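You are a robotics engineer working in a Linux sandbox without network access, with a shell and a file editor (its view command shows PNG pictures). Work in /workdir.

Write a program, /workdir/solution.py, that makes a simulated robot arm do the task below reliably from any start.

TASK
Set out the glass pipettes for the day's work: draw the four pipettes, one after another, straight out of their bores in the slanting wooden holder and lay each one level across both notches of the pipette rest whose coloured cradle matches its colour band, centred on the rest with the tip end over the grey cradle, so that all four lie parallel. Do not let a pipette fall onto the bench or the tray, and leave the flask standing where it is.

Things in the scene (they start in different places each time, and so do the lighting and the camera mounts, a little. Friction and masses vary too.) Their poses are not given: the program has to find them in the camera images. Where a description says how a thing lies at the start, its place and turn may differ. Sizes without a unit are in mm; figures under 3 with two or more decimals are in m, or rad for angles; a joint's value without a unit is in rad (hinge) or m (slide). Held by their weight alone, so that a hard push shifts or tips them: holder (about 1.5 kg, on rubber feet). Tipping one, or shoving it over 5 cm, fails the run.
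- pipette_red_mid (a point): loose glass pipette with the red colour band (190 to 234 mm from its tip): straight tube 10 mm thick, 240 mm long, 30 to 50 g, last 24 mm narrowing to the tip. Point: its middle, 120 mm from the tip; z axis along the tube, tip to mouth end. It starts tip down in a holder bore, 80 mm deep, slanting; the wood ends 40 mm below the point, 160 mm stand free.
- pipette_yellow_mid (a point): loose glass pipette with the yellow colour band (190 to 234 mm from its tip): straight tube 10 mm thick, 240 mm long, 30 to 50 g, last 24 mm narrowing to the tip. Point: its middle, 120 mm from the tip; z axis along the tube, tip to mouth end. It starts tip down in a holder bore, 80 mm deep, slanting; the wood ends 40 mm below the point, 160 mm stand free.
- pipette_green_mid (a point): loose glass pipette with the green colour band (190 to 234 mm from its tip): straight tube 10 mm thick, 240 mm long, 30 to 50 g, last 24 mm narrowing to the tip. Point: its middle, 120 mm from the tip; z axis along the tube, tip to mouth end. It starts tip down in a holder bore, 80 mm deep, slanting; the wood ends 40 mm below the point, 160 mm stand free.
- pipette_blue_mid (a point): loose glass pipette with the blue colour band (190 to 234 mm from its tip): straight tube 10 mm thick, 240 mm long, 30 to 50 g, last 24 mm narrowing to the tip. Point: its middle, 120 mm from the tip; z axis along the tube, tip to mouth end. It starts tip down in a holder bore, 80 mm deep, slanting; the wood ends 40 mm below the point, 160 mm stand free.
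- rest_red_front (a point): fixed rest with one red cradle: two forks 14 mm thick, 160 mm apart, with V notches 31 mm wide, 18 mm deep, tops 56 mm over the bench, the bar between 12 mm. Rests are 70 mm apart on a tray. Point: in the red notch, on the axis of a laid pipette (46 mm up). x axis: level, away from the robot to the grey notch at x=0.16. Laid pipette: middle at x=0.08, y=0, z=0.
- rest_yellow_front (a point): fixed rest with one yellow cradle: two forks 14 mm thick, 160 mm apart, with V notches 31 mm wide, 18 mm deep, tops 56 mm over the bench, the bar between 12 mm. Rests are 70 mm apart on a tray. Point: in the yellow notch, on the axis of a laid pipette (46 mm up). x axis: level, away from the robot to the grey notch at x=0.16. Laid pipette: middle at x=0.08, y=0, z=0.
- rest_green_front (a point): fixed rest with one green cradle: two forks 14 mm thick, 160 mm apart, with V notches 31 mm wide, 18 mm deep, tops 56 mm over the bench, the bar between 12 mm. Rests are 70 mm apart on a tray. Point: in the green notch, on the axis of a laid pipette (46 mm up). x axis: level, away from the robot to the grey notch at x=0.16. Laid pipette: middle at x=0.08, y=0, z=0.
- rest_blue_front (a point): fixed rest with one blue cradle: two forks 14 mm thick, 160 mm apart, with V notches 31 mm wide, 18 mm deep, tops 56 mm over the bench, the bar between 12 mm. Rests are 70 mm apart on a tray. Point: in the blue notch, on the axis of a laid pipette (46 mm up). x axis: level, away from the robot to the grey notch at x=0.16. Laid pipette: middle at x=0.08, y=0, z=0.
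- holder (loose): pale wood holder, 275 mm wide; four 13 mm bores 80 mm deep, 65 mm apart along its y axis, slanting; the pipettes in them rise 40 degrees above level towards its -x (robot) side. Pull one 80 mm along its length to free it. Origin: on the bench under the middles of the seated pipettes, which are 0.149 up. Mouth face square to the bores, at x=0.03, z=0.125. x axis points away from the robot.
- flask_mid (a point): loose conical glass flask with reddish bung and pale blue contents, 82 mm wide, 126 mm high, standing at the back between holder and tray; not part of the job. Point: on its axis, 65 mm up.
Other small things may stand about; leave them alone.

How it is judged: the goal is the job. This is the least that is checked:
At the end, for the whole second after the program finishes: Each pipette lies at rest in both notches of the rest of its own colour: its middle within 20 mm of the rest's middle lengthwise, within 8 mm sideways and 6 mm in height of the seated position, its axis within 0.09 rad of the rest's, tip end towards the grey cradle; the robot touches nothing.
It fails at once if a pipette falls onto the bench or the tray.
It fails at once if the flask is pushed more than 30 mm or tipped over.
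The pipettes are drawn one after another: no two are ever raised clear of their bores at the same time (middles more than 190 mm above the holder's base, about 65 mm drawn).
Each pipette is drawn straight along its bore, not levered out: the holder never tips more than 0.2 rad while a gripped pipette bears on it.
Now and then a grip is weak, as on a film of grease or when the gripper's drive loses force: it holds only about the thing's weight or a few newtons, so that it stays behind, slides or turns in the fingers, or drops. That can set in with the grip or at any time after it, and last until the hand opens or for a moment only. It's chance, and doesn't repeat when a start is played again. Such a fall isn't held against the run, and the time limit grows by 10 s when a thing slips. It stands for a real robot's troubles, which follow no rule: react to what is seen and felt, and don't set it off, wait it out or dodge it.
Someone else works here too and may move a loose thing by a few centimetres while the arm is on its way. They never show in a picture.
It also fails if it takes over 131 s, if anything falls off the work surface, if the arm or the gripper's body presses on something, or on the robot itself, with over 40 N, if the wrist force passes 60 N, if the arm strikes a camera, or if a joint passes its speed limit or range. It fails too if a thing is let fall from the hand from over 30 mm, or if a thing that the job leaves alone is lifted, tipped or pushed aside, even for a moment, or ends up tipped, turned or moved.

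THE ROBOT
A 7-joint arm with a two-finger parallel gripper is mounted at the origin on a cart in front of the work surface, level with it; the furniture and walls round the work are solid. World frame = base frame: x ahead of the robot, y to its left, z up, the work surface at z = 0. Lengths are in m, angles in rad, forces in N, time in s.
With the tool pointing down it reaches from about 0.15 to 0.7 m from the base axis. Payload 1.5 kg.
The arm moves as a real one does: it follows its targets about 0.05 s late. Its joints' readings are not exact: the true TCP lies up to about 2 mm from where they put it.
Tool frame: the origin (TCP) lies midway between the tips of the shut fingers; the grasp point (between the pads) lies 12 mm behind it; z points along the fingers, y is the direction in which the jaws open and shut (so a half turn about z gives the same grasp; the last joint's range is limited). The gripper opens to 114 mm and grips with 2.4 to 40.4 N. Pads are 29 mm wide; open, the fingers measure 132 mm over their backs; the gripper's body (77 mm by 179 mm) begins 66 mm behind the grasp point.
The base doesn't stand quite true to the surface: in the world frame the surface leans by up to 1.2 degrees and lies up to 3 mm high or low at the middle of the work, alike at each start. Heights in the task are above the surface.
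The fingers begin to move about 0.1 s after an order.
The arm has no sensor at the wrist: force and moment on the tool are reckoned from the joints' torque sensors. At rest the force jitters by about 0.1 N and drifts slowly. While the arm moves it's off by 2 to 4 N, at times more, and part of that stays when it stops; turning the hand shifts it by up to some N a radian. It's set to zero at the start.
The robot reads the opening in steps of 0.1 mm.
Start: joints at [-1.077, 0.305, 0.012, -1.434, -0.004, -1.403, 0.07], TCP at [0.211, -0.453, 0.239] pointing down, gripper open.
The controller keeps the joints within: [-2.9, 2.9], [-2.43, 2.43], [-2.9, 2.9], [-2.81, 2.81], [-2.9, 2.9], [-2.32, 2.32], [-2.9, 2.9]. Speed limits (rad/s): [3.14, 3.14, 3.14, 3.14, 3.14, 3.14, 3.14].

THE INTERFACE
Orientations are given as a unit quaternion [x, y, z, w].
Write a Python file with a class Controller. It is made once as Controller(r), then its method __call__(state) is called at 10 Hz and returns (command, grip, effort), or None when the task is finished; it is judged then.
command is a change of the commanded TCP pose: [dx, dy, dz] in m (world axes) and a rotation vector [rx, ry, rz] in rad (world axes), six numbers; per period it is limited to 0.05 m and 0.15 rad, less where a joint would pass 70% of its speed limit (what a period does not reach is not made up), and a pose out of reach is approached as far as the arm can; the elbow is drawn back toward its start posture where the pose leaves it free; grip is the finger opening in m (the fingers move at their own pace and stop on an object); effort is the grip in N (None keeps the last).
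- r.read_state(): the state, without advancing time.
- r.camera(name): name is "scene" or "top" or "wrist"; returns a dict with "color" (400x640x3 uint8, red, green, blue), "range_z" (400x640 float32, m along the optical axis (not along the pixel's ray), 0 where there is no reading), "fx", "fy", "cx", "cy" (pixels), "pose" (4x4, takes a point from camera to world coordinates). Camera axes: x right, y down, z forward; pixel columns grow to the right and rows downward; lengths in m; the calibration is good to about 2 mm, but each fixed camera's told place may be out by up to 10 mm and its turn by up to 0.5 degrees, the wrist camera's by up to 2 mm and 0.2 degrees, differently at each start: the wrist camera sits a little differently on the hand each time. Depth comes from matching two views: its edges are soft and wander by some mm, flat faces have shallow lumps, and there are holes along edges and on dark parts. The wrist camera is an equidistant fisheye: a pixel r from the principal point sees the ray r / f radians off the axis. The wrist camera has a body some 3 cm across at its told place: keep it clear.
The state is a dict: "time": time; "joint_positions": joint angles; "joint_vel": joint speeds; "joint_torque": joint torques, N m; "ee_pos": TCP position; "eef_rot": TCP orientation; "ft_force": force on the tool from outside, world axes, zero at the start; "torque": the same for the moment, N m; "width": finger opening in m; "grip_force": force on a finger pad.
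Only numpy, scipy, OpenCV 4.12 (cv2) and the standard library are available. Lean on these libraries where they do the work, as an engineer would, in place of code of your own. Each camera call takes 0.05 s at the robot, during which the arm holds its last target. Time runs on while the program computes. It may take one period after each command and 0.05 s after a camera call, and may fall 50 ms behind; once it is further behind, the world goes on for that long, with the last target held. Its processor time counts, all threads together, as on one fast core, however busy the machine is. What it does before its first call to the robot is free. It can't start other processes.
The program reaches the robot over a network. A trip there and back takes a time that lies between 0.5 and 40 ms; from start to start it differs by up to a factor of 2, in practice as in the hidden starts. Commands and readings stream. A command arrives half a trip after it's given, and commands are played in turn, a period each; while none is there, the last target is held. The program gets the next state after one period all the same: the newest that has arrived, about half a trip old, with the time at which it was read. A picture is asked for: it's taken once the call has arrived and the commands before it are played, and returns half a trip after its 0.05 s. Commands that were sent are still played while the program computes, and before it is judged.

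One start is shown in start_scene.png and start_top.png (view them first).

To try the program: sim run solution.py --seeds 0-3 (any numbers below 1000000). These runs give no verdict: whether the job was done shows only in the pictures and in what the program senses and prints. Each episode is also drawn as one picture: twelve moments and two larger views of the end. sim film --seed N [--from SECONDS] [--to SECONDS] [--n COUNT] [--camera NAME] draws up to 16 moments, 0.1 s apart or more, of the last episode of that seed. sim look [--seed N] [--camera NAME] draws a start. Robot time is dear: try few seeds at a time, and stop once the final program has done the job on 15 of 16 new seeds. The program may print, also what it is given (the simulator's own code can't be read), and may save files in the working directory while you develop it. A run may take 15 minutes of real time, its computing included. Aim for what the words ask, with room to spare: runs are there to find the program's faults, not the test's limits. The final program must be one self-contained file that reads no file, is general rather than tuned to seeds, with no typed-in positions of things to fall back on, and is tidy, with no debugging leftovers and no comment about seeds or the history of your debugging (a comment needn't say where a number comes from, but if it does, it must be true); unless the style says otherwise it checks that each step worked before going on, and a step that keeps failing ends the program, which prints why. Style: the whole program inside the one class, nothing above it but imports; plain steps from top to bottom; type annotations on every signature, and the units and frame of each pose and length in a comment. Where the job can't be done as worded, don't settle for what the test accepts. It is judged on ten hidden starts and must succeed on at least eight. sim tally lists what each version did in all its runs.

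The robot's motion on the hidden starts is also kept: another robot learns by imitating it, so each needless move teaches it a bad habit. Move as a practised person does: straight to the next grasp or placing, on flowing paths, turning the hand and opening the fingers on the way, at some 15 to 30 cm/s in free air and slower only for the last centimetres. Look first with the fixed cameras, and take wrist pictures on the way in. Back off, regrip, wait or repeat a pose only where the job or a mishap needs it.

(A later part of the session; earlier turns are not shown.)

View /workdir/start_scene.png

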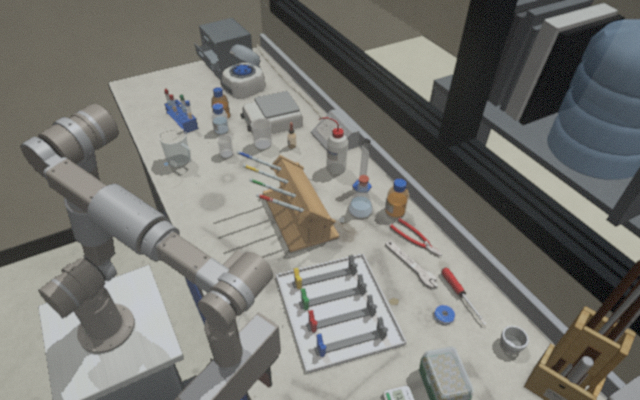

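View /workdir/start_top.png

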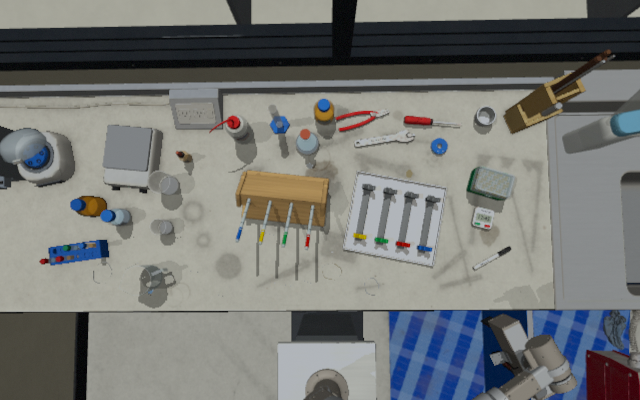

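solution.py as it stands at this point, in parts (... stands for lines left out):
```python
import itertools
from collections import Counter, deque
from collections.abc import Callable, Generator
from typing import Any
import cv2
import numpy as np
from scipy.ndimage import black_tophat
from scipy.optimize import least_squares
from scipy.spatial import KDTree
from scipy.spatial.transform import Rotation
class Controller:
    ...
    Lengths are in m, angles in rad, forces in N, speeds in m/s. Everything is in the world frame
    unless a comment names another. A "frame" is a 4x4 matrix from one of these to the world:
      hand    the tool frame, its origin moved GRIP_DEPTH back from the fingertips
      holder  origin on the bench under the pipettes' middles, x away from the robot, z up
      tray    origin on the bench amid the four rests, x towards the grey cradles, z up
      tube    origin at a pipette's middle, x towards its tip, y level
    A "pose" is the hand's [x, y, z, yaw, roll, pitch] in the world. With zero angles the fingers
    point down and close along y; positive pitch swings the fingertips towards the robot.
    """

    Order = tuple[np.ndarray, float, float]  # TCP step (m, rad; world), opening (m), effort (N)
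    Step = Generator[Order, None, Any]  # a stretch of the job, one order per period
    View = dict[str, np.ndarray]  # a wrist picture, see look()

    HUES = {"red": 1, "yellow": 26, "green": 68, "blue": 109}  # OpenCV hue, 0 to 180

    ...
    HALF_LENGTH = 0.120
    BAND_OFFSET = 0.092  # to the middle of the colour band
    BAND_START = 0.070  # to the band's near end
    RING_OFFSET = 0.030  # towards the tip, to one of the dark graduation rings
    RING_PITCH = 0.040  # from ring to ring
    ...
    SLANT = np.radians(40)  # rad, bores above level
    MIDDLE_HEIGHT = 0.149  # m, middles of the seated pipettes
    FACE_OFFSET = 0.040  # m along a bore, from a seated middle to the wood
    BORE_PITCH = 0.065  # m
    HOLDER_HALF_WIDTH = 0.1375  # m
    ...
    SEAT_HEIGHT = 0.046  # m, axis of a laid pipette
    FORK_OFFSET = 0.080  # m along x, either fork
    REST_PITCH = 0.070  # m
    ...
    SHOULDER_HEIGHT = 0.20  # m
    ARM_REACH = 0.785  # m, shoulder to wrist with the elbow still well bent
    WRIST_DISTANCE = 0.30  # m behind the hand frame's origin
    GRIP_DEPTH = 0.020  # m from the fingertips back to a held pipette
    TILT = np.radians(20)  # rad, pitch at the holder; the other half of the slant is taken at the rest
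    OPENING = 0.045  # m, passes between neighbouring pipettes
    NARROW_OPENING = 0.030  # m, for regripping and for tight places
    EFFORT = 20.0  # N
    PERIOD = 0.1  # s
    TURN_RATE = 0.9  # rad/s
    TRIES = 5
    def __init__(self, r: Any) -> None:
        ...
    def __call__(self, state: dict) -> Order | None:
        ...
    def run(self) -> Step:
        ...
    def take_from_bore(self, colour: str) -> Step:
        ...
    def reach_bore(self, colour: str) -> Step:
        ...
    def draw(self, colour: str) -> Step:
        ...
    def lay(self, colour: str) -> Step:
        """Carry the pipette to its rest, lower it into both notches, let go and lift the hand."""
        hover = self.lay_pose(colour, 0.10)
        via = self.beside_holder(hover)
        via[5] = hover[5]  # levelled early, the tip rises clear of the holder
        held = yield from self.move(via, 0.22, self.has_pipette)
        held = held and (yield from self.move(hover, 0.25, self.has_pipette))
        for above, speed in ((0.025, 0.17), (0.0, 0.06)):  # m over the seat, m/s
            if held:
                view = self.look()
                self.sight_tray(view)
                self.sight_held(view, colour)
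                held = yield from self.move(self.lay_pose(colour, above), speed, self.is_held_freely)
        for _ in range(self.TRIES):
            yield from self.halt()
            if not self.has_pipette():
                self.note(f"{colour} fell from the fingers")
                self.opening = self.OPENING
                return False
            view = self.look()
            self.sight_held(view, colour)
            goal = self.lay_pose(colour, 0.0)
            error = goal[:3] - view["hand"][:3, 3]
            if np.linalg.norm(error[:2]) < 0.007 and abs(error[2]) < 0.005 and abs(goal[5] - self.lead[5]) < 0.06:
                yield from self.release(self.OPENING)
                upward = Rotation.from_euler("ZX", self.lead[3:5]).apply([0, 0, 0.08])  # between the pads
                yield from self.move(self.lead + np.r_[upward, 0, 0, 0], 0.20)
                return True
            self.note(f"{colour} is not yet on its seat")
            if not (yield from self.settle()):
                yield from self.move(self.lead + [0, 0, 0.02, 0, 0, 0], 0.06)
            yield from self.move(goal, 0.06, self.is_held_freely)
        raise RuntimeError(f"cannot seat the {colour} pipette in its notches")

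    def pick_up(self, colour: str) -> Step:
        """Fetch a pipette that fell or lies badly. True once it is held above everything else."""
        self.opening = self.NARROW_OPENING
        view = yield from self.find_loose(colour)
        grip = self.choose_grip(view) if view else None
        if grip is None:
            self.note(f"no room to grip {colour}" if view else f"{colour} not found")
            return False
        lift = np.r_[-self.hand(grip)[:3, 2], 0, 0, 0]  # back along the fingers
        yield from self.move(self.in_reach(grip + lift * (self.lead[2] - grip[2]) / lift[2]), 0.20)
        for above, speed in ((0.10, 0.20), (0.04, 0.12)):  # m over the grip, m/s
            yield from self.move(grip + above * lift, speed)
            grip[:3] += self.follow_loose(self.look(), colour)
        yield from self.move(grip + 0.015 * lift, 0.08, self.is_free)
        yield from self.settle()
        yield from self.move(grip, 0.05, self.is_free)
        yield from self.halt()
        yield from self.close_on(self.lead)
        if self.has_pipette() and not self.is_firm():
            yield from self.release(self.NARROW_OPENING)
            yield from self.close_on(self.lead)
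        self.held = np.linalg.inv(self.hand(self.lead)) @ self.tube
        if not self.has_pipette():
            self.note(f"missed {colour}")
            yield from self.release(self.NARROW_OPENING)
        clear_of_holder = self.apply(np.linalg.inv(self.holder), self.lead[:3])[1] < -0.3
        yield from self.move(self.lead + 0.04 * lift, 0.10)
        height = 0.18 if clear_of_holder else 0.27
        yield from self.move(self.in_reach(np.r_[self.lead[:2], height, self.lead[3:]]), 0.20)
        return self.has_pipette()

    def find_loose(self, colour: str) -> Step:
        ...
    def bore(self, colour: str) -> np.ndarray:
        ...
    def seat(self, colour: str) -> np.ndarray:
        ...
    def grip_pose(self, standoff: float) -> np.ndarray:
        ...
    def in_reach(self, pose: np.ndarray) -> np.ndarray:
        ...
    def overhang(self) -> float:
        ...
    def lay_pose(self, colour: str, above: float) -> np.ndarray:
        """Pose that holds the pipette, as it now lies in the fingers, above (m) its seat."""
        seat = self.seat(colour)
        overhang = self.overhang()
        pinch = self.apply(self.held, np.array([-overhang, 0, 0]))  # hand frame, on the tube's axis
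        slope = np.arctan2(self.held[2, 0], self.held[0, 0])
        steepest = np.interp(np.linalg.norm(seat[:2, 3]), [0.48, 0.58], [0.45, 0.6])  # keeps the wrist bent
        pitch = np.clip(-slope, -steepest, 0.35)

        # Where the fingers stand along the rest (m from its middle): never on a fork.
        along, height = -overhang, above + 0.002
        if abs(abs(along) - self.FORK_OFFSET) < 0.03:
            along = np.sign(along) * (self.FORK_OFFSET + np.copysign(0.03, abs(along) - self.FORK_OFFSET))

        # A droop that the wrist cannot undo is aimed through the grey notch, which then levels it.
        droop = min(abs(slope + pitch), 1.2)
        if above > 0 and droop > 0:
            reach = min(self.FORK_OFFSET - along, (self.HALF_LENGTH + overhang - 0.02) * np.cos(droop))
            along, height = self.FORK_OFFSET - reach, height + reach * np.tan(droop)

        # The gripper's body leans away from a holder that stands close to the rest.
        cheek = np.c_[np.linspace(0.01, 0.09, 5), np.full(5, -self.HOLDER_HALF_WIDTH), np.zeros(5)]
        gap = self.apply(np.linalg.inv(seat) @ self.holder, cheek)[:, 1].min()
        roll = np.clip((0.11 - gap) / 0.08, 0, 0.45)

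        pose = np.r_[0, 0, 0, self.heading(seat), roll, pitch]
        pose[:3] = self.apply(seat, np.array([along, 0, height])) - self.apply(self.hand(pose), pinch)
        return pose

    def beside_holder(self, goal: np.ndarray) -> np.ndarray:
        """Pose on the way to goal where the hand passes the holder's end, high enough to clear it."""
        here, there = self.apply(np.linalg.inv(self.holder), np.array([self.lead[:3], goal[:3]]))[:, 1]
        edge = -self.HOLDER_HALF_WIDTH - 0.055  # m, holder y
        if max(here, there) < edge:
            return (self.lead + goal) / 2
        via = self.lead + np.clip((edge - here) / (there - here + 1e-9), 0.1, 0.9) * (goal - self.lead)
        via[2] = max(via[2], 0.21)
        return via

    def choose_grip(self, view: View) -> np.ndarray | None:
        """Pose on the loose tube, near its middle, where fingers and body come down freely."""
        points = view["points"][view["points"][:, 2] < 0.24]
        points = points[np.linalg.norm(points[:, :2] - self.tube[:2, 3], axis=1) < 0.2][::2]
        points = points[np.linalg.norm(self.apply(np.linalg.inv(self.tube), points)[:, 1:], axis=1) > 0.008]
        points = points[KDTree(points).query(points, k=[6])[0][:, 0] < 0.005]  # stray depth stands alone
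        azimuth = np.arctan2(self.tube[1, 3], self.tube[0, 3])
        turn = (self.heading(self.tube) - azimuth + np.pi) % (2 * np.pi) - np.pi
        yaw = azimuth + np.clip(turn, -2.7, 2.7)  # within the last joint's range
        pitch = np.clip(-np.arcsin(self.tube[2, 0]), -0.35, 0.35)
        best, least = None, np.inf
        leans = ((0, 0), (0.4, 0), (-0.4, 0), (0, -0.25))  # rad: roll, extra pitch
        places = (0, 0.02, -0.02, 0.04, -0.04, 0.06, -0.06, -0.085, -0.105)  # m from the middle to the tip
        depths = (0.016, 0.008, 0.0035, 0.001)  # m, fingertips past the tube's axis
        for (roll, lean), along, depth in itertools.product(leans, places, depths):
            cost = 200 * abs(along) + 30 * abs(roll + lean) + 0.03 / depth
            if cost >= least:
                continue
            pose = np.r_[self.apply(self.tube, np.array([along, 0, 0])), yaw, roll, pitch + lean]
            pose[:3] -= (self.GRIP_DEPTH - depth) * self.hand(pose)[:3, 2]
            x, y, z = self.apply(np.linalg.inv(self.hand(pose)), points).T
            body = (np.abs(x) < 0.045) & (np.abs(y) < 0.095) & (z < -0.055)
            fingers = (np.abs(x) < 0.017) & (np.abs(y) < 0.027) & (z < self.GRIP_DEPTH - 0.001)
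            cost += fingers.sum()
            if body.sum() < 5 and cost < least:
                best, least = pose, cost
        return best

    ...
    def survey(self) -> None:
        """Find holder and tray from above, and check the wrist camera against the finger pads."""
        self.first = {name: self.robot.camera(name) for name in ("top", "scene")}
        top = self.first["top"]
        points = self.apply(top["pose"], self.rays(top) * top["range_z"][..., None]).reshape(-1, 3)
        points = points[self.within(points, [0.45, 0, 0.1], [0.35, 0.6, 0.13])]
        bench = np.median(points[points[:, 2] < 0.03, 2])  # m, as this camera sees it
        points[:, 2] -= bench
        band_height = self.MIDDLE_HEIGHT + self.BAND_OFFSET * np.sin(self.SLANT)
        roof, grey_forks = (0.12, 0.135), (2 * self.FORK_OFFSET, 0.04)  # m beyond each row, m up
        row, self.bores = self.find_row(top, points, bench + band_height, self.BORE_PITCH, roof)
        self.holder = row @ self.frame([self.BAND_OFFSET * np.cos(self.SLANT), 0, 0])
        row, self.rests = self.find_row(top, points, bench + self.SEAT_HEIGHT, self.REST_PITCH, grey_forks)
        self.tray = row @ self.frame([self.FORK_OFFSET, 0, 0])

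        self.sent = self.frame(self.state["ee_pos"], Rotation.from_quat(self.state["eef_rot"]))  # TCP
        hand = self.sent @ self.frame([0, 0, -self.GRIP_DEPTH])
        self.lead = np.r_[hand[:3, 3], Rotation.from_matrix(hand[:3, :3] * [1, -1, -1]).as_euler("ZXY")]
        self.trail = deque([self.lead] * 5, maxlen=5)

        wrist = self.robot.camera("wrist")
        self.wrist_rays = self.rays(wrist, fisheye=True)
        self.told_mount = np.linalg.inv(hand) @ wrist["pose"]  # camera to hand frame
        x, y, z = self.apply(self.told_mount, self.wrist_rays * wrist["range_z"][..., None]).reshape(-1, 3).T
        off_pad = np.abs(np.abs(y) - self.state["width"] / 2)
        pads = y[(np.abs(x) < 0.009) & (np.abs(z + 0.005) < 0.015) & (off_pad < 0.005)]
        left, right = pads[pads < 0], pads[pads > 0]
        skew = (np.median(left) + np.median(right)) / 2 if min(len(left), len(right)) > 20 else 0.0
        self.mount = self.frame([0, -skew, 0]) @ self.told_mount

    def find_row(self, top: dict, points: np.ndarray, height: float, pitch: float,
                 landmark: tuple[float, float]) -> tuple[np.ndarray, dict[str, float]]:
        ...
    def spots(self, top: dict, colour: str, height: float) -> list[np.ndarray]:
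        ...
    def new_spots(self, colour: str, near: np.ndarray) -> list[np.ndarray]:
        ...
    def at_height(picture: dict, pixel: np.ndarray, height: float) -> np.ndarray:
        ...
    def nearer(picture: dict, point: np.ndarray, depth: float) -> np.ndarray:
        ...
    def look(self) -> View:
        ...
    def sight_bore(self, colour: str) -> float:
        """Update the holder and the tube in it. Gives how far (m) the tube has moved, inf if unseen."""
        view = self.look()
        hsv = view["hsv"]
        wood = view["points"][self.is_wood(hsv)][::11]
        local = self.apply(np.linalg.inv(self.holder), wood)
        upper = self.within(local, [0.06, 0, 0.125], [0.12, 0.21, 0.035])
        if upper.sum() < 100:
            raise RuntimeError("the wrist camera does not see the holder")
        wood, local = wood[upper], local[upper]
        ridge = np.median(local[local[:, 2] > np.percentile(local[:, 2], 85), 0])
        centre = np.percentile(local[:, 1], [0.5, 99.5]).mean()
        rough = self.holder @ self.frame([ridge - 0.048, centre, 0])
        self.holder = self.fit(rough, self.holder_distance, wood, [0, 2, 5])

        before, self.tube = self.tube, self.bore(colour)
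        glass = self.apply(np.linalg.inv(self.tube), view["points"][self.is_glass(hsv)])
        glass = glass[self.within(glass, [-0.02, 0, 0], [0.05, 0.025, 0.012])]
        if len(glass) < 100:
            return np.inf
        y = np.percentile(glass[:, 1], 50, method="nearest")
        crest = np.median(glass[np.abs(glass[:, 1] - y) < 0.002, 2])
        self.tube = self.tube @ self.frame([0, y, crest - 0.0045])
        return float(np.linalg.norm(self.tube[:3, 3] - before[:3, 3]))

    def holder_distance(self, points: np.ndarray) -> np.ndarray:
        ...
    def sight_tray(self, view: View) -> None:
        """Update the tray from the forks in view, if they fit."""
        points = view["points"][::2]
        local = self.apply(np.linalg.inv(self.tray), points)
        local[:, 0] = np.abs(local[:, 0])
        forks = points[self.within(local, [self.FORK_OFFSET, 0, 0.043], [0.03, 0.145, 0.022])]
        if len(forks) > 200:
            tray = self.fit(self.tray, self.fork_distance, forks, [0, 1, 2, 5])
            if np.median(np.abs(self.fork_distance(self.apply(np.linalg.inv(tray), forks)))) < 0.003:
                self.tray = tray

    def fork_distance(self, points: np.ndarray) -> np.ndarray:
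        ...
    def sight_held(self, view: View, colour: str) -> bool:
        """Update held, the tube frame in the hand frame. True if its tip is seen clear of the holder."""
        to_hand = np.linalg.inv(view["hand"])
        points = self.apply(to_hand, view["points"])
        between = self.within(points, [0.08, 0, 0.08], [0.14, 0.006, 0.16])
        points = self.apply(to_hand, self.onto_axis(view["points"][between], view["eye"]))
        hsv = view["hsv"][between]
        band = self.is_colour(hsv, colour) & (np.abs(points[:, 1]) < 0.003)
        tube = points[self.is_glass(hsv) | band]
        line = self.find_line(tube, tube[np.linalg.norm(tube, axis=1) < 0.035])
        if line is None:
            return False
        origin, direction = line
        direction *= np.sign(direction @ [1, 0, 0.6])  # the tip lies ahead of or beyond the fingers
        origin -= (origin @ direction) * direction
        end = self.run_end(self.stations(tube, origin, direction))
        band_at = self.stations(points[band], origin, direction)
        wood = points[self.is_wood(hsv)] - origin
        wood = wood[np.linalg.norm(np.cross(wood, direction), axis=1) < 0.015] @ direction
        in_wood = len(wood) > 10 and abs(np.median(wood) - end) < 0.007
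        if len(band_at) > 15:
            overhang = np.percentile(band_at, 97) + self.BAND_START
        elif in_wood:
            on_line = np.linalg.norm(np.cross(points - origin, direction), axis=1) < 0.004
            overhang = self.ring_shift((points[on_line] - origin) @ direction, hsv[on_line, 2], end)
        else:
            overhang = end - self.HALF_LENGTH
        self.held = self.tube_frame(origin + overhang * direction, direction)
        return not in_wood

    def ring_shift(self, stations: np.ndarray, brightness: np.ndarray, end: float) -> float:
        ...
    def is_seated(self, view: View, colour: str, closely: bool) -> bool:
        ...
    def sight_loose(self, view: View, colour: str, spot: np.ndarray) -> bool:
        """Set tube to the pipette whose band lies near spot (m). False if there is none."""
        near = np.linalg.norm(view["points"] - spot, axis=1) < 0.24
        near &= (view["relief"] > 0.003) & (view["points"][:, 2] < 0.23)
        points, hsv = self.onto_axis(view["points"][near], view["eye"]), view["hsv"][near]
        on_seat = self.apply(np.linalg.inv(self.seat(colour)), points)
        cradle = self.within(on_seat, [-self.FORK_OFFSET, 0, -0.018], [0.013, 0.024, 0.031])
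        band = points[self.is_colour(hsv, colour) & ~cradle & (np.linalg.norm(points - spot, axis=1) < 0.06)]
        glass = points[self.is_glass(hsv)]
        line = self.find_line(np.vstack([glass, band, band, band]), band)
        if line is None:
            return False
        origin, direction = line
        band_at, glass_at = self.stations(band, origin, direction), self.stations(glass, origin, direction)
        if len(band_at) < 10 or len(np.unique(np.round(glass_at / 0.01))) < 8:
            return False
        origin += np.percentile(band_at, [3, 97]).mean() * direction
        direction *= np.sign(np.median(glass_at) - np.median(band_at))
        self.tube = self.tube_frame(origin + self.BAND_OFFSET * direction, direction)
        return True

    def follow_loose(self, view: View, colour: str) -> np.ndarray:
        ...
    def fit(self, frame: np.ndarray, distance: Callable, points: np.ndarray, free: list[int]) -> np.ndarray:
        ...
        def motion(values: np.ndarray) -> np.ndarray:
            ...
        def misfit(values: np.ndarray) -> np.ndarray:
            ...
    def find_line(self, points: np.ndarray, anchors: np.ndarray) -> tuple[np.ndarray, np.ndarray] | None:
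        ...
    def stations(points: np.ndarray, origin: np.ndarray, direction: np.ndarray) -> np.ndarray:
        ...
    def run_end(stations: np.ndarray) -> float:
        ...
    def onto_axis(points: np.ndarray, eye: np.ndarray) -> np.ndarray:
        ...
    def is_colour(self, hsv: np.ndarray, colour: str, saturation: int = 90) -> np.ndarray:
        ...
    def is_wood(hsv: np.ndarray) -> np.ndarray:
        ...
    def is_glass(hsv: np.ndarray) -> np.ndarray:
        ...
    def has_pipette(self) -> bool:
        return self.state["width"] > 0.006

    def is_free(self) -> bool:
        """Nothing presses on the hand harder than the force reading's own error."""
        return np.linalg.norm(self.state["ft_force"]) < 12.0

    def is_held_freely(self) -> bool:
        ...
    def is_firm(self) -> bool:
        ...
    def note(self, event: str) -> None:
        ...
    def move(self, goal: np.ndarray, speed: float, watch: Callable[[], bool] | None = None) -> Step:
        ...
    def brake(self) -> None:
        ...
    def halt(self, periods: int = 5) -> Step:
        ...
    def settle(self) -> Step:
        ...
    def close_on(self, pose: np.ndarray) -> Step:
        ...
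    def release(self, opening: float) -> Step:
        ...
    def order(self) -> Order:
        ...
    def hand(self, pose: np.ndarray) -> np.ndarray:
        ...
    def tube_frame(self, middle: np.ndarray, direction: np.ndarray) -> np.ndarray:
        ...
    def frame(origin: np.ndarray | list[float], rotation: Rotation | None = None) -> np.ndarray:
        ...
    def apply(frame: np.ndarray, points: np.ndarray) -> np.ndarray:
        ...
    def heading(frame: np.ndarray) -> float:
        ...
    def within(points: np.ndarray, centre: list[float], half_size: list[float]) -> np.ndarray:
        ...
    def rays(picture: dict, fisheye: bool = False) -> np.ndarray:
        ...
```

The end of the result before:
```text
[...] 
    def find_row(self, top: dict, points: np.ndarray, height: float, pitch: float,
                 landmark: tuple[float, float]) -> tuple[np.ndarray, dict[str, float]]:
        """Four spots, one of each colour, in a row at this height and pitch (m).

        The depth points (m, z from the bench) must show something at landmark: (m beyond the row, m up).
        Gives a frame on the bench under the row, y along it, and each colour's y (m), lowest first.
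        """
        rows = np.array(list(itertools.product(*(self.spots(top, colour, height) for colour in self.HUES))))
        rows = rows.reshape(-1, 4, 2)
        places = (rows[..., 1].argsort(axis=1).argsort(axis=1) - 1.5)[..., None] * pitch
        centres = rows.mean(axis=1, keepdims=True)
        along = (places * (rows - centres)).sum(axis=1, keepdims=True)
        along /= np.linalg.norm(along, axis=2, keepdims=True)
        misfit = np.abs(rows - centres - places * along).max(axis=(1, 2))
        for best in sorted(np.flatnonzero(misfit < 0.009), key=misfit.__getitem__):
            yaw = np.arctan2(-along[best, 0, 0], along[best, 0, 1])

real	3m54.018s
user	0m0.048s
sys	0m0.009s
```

```bash
cd /workdir; python3 - <<'E'
s=open('solution.py').read()
def rep(a,b):
    global s
    assert s.count(a)==1,a
    s=s.replace(a,b)
rep('''    point down and close along y; positive pitch swings the fingertips towards the robot.
''','''    point down and close along y; positive pitch swings the fingertips towards the robot.
    "lead" is the pose the hand is heading for at this moment, see move().
''')
rep('''Rotation.from_quat(self.state["eef_rot"]))  # TCP''','''Rotation.from_quat(self.state["eef_rot"]))  # TCP as ordered''')
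rep("self.trail = deque([self.lead] * 5, maxlen=5)","self.trail = deque([self.lead] * 5, maxlen=5)  # the last lead poses, bias included")
rep("self.mount = self.frame([0, -skew, 0]) @ self.told_mount","self.mount = self.frame([0, -skew, 0]) @ self.told_mount  # with the pads evenly either side")
rep('''            if np.linalg.norm(error[:2]) < 0.007 and abs(error[2]) < 0.005 and abs(goal[5] - self.lead[5]) < 0.06:
''','''            level = abs(goal[5] - self.lead[5]) < 0.06  # rad
            if level and np.linalg.norm(error[:2]) < 0.007 and abs(error[2]) < 0.005:
''')
rep('''error = goal[:3] - view["hand"][:3, 3]''','''error = goal[:3] - view["hand"][:3, 3]  # m, world''')
rep("height = 0.18 if clear_of_holder else 0.27","height = 0.18 if clear_of_holder else 0.27  # m, world")
rep("        via[2] = max(via[2], 0.21)","        via[2] = max(via[2], 0.21)  # m, world")
rep("roll = np.clip((0.11 - gap) / 0.08, 0, 0.45)","roll = np.clip((0.11 - gap) / 0.08, 0, 0.45)  # rad, from the gap in m")
rep("np.array([along, 0, 0])), yaw","np.array([along, 0, 0])), yaw")
rep("self.apply(np.linalg.inv(self.hand(pose)), points).T","self.apply(np.linalg.inv(self.hand(pose)), points).T  # m, hand frame")
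rep("rough = self.holder @ self.frame([ridge - 0.048, centre, 0])","rough = self.holder @ self.frame([ridge - 0.048, centre, 0])  # the top of the roof is at x = 0.048 m")
rep("self.tube = self.tube @ self.frame([0, y, crest - 0.0045])","self.tube = self.tube @ self.frame([0, y, crest - 0.0045])  # m, from the skin down to the axis")
rep('''        upper = self.within(local, [0.06, 0, 0.125], [0.12, 0.21, 0.035])''','''        upper = self.within(local, [0.06, 0, 0.125], [0.12, 0.21, 0.035])  # m, holder frame''')
rep('''[-0.02, 0, 0], [0.05, 0.025, 0.012])]''','''[-0.02, 0, 0], [0.05, 0.025, 0.012])]  # m, tube frame''')
rep('''[0.08, 0, 0.08], [0.14, 0.006, 0.16])''','''[0.08, 0, 0.08], [0.14, 0.006, 0.16])  # m, hand frame''')
rep('''[0.03, 0.145, 0.022])]''','''[0.03, 0.145, 0.022])]  # m, tray frame''')
rep('''[0.013, 0.024, 0.031])''','''[0.013, 0.024, 0.031])  # m, seat's frame''')
rep('''[0.35, 0.6, 0.13])]''','''[0.35, 0.6, 0.13])]  # m, world: the arm's reach''')
rep('''self.state["width"] > 0.006''','''self.state["width"] > 0.006  # m''')
rep('''["ft_force"]) < 12.0''','''["ft_force"]) < 12.0  # N''')
rep('''return self.state["width"] > 0.006''','''return self.state["width"] > 0.006''')
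open('solution.py','w').write(s)
E
awk 'length>120' solution.py; wc -l solution.py; time sim run solution.py --seeds 100-107
```

```text
843 solution.py
seed 100: ran (42.87 s, 0.12 s of it while the program computed)
  peaks (forces smoothed over 0.04 s; joint_speed as a share of its limit): {'wrist_N': 5.22, 'joint_speed': 0.36}
  printed:
     11.3 s  green laid
     20.8 s  blue laid
     30.4 s  red laid
     41.0 s  yellow laid
seed 101: ran (45.78 s, 0.09 s of it while the program computed)
  peaks (forces smoothed over 0.04 s; joint_speed as a share of its limit): {'wrist_N': 5.32, 'joint_speed': 0.43}
  printed:
     10.6 s  yellow laid
     15.0 s  green slips while drawn
     21.9 s  green laid
     32.2 s  red laid
     43.9 s  blue laid
seed 102: ran (41.78 s, 0.07 s of it while the program computed)
  peaks (forces smoothed over 0.04 s; joint_speed as a share of its limit): {'wrist_N': 5.39, 'joint_speed': 0.46}
  printed:
     10.6 s  green laid
     19.7 s  blue laid
     29.7 s  yellow laid
     39.9 s  red laid
seed 103: ran (44.83 s, 0.09 s of it while the program computed)
  peaks (forces smoothed over 0.04 s; joint_speed as a share of its limit): {'wrist_N': 5.14, 'joint_speed': 0.39}
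  printed:
     10.8 s  blue laid
     20.5 s  yellow laid
     31.2 s  green laid
     42.9 s  red laid
seed 104: ran (41.38 s, 0.11 s of it while the program computed)
  peaks (forces smoothed over 0.04 s; joint_speed as a share of its limit): {'wrist_N': 5.31, 'joint_speed': 0.63}
  printed:
      9.8 s  red laid
     18.1 s  green laid
     27.5 s  blue laid
     32.2 s  yellow slips while drawn
     39.5 s  yellow laid
seed 105: ran (40.49 s, 0.07 s of it while the program computed)
  peaks (forces smoothed over 0.04 s; joint_speed as a share of its limit): {'wrist_N': 5.58, 'joint_speed': 0.55}
  printed:
     10.1 s  red laid
     18.6 s  green laid
     28.1 s  blue laid
     38.6 s  yellow laid
seed 106: ran (42.66 s, 0.08 s of it while the program computed)
  peaks (forces smoothed over 0.04 s; joint_speed as a share of its limit): {'wrist_N': 10.19, 'joint_speed': 0.37}
  printed:
     10.1 s  green laid
     19.4 s  yellow laid
     29.9 s  blue laid
     40.8 s  red laid
seed 107: ran (43.68 s, 0.1 s of it while the program computed)
  peaks (forces smoothed over 0.04 s; joint_speed as a share of its limit): {'wrist_N': 5.02, 'joint_speed': 0.45}
  printed:
     10.4 s  yellow laid
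     14.1 s  blue slips while drawn
     21.1 s  blue laid
     31.0 s  red laid
     41.8 s  green laid
seed 100 drawn, picture: /workdir/pics/film_61_100.png
seed 101 drawn, picture: /workdir/pics/film_61_101.png
seed 102 drawn, picture: /workdir/pics/film_61_102.png
seed 103 drawn, picture: /workdir/pics/film_61_103.png
seed 104 drawn, picture: /workdir/pics/film_61_104.png
seed 105 drawn, picture: /workdir/pics/film_61_105.png
seed 106 drawn, picture: /workdir/pics/film_61_106.png
seed 107 drawn, picture: /workdir/pics/film_61_107.png
8 run

real	7m5.570s
user	0m0.061s
sys	0m0.009s
```

```bash
cd /workdir; cat > dev/ends.py <<'E'
import cv2,sys,glob,numpy as np
L=[]
for s in sys.argv[1:]:
    im=cv2.imread(sorted(glob.glob('pics/film_*_%s.png'%s),key=lambda f:int(f.split('_')[1]))[-1])[675:]
    t=np.hstack([im[60:320,:600],cv2.resize(im[110:320,740:1100],(446,260))]);cv2.putText(t,s,(5,25),0,.9,(0,0,255),2);L.append(t)
cv2.imwrite('pics/E.png',np.vstack([np.hstack(L[i:i+2]) for i in range(0,len(L),2)]))
E
python3 dev/ends.py 100 101 102 103 104 105 106 107; grep -c "def " solution.py; grep "def " solution.py | sort | uniq -d
```

View /workdir/pics/E.png

View /workdir/pics/film_61_106.png

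```text
62
```

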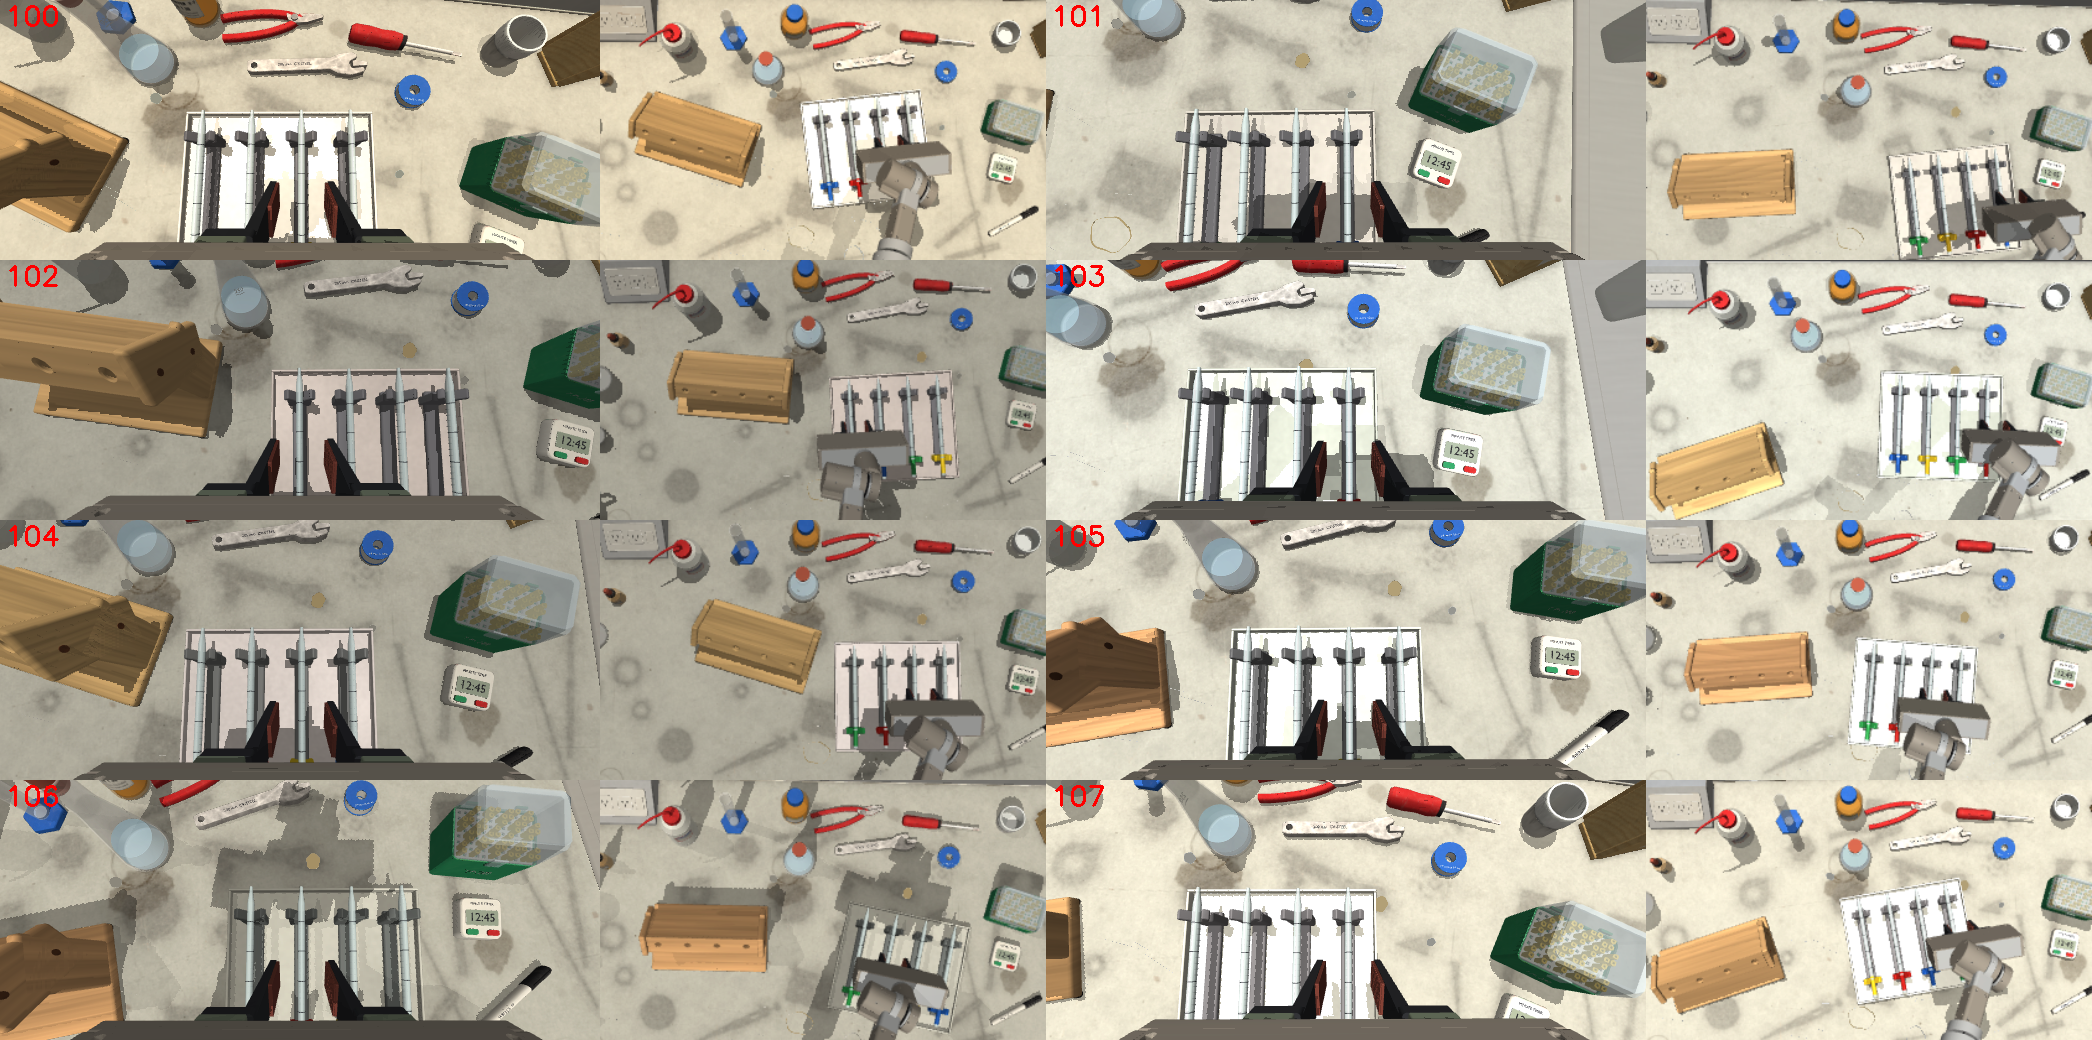

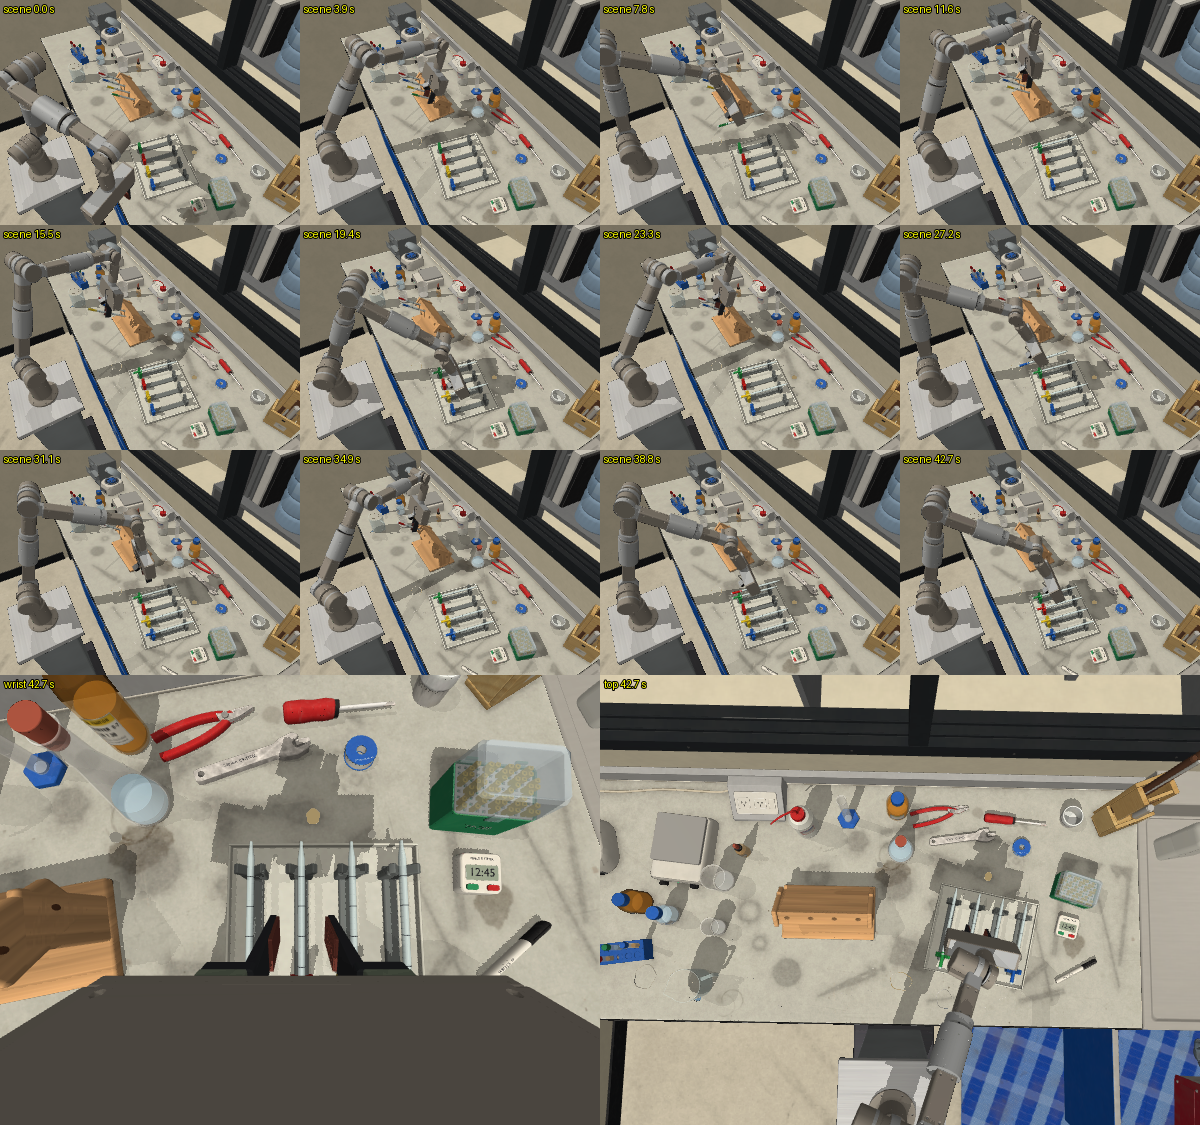

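```bash
cd /workdir; sim film --seed 106 --camera top --n 4; time sim run solution.py --seeds 108-115; python3 dev/ends.py 108 109 110 111 112 113 114 115; ls -t pics | head -12
```

View /workdir/pics/E.png

```text
picture: /workdir/pics/part_0_106.png
seed 108: ran (40.62 s, 0.12 s of it while the program computed)
  peaks (forces smoothed over 0.04 s; joint_speed as a share of its limit): {'wrist_N': 5.5, 'joint_speed': 0.41}
  printed:
      9.9 s  blue laid
     18.6 s  red laid
     28.1 s  green laid
     38.7 s  yellow laid
seed 109: ran (44.04 s, 0.07 s of it while the program computed)
  peaks (forces smoothed over 0.04 s; joint_speed as a share of its limit): {'wrist_N': 5.45, 'joint_speed': 0.47}
  printed:
     10.9 s  blue laid
     20.7 s  green laid
     24.9 s  red slips while drawn
     31.8 s  red laid
     42.1 s  yellow laid
seed 110: ran (43.25 s, 0.12 s of it while the program computed)
  peaks (forces smoothed over 0.04 s; joint_speed as a share of its limit): {'wrist_N': 5.11, 'joint_speed': 0.37}
  printed:
     10.7 s  green laid
     20.4 s  blue laid
     30.5 s  red laid
     41.3 s  yellow laid
seed 111: ran (40.99 s, 0.11 s of it while the program computed)
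  peaks (forces smoothed over 0.04 s; joint_speed as a share of its limit): {'wrist_N': 6.33, 'joint_speed': 0.35}
  printed:
     10.3 s  yellow laid
     19.4 s  red laid
     28.9 s  blue laid
     39.1 s  green laid
seed 112: ran (42.48 s, 0.07 s of it while the program computed)
  peaks (forces smoothed over 0.04 s; joint_speed as a share of its limit): {'wrist_N': 5.34, 'joint_speed': 0.52}
  printed:
     10.3 s  blue laid
     19.2 s  red laid
     28.5 s  green laid
     32.8 s  yellow slips while drawn
     40.6 s  yellow laid
seed 113: ran (45.38 s)
  peaks (forces smoothed over 0.04 s; joint_speed as a share of its limit): {'wrist_N': 4.71, 'joint_speed': 0.44}
  printed:
     10.8 s  green laid
     15.3 s  yellow slips while drawn
     22.8 s  yellow laid
     33.0 s  blue laid
     43.5 s  red laid
seed 114: ran (42.13 s)
  peaks (forces smoothed over 0.04 s; joint_speed as a share of its limit): {'wrist_N': 5.67, 'joint_speed': 0.36}
  printed:
     10.1 s  yellow laid
     19.5 s  green laid
     29.8 s  blue laid
     40.2 s  red laid
seed 115: ran (42.88 s, 0.1 s of it while the program computed)
  peaks (forces smoothed over 0.04 s; joint_speed as a share of its limit): {'wrist_N': 5.46, 'joint_speed': 0.35}
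  printed:
     10.4 s  red laid
     19.7 s  blue laid
     29.7 s  green laid
     41.0 s  yellow laid
seed 108 drawn, picture: /workdir/pics/film_69_108.png
seed 109 drawn, picture: /workdir/pics/film_69_109.png
seed 110 drawn, picture: /workdir/pics/film_69_110.png
seed 111 drawn, picture: /workdir/pics/film_69_111.png
seed 112 drawn, picture: /workdir/pics/film_69_112.png
seed 113 drawn, picture: /workdir/pics/film_69_113.png
seed 114 drawn, picture: /workdir/pics/film_69_114.png
seed 115 drawn, picture: /workdir/pics/film_69_115.png
8 run
E.png
film_69_115.png
film_69_114.png
film_69_113.png
film_69_112.png
film_69_111.png
film_69_110.png
film_69_109.png
film_69_108.png
part_0_106.png
film_61_107.png
film_61_106.png

real	5m58.817s
user	0m0.049s
sys	0m0.009s
```

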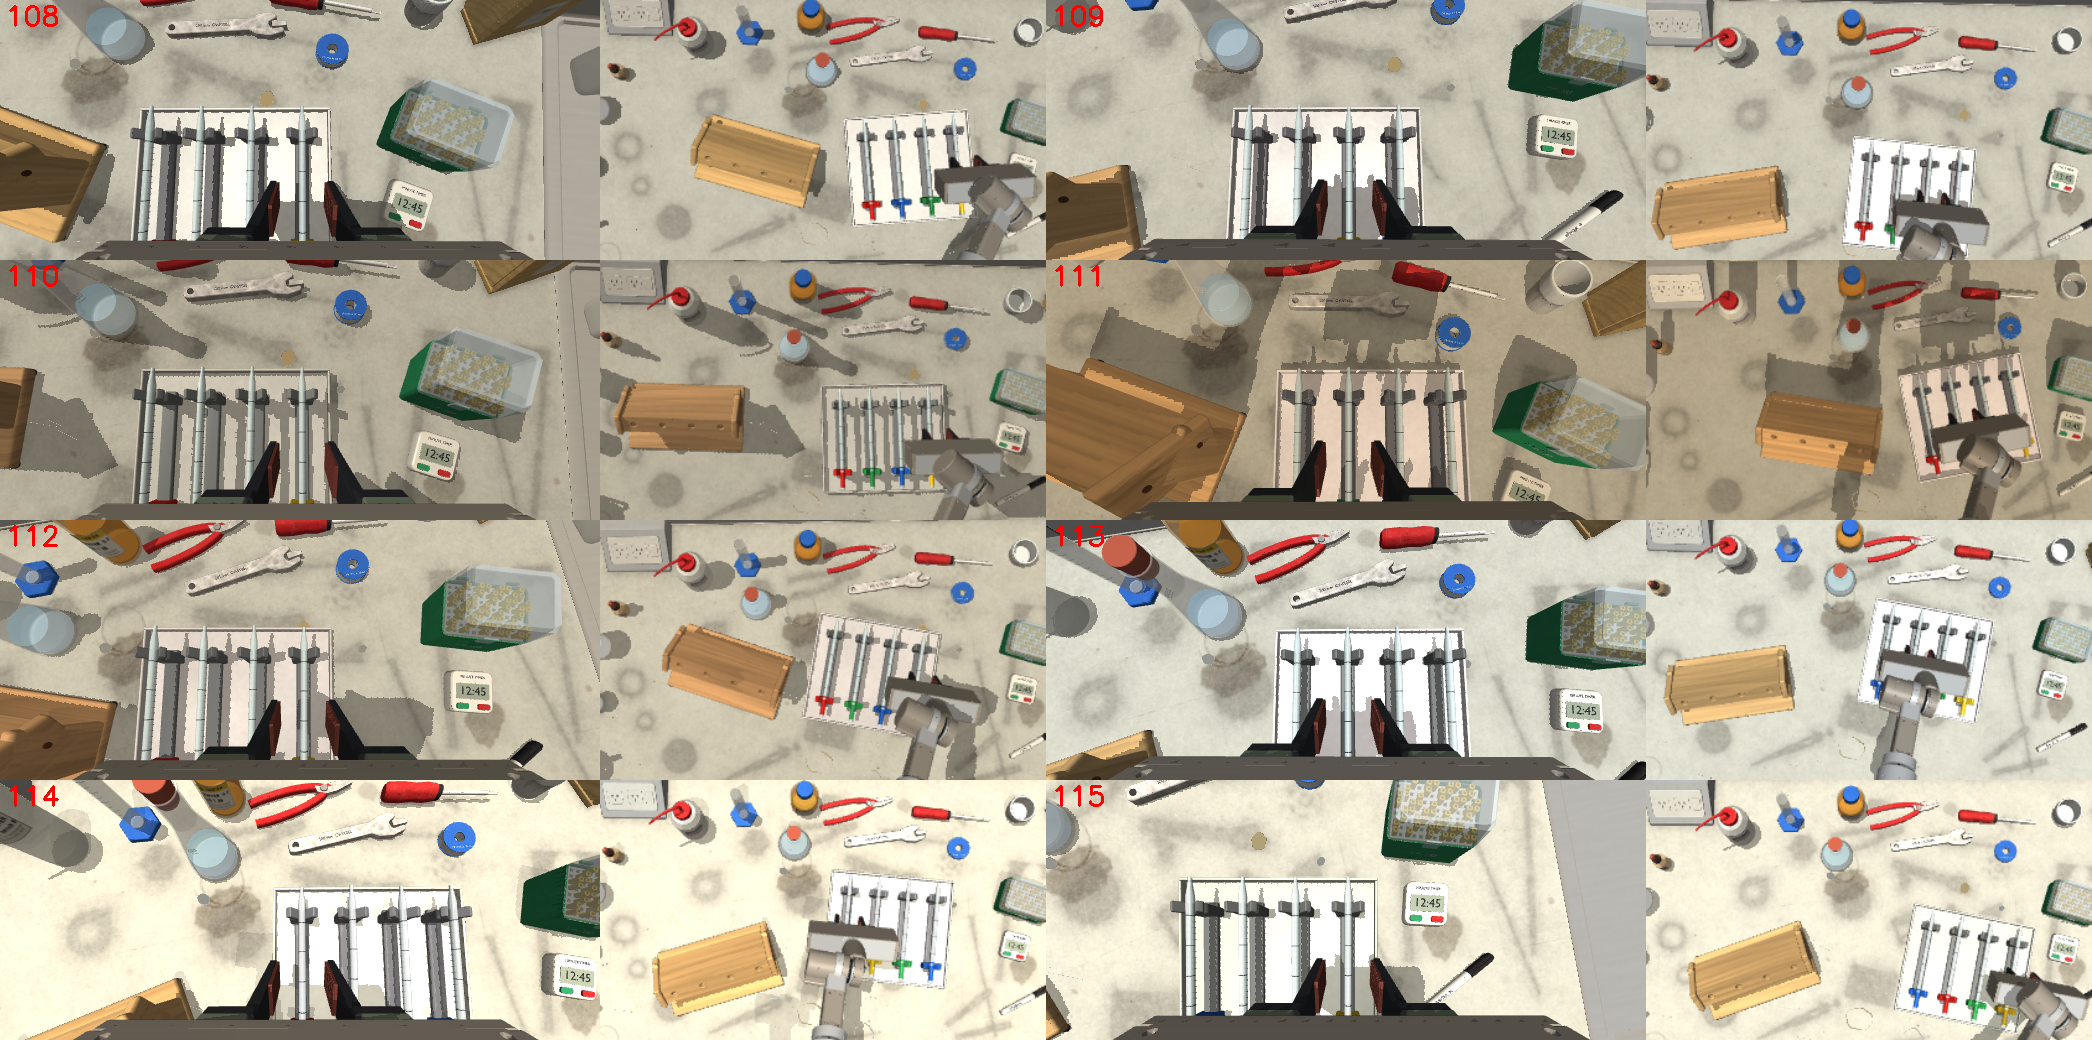

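View /workdir/pics/part_0_106.png

```bash
cd /workdir; sim tally; rm -rf data __pycache__; python3 - <<'E'
import ast
t=ast.parse(open('/workdir/solution.py').read())
print([type(n).__name__ for n in t.body][-3:])
print([f.name for f in ast.walk(t) if isinstance(f,ast.FunctionDef) and (f.returns is None or any(a.annotation is None and a.arg!='self' for a in f.args.args))])
E
grep -n -i "seed\|open(\|debug" solution.py
```

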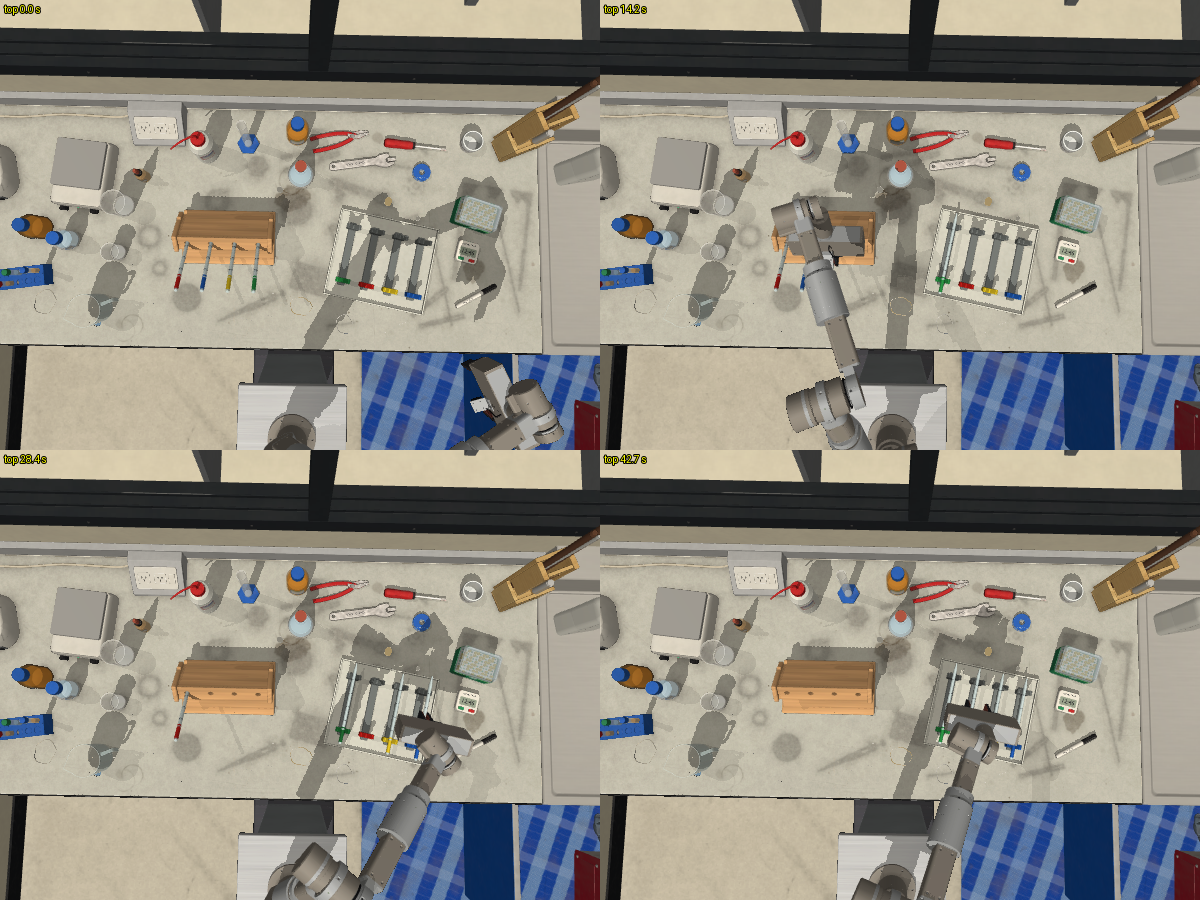

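```text
version 1, dev/probe.py: 6 runs, on seeds 0-5; peak wrist force 0 N, highest fall 0 mm, largest shift of a thing to be left alone 0 mm
version 2, dev/explore.py: 2 runs, on seeds 0,4; peak wrist force 6 N, highest fall 0 mm, largest shift of a thing to be left alone 0 mm
version 3, dev/rec.py: 2 runs, on seeds 0-1; peak wrist force 37 N, highest fall 24 mm, largest shift of a thing to be left alone 240 mm
version 4, dev/probe.py: 20 runs, on seeds 6-25; peak wrist force 0 N, highest fall 0 mm, largest shift of a thing to be left alone 0 mm
version 5, dev/rec.py: 4 runs, on seeds 1-4; peak wrist force 6 N, highest fall 1 mm, largest shift of a thing to be left alone 0 mm
version 6, dev/rec.py: 4 runs, on seeds 5-8; peak wrist force 6 N, highest fall 167 mm, largest shift of a thing to be left alone 0 mm
version 7, dev/rec.py: 4 runs, on seeds 13-14,16,24; peak wrist force 10 N, highest fall 38 mm, largest shift of a thing to be left alone 16 mm
version 8, dev/rec.py: 4 runs, on seeds 4-6,8; peak wrist force 10 N, highest fall 102 mm, largest shift of a thing to be left alone 73 mm
version 9, dev/rec.py: 2 runs, on seeds 3,14; peak wrist force 60 N, highest fall 13 mm, largest shift of a thing to be left alone 144 mm
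version 10, dev/rec.py: 3 runs, on seeds 11,19,24; peak wrist force 19 N, highest fall 0 mm, largest shift of a thing to be left alone 0 mm
version 11, dev/rec.py: 2 runs, on seeds 11,19; peak wrist force 5 N, highest fall 0 mm, largest shift of a thing to be left alone 0 mm
version 12, solution.py as it stands: 16 runs, on seeds 100-115; peak wrist force 10 N, highest fall 1 mm, largest shift of a thing to be left alone 0 mm
['ImportFrom', 'ImportFrom', 'ClassDef']
[]
```

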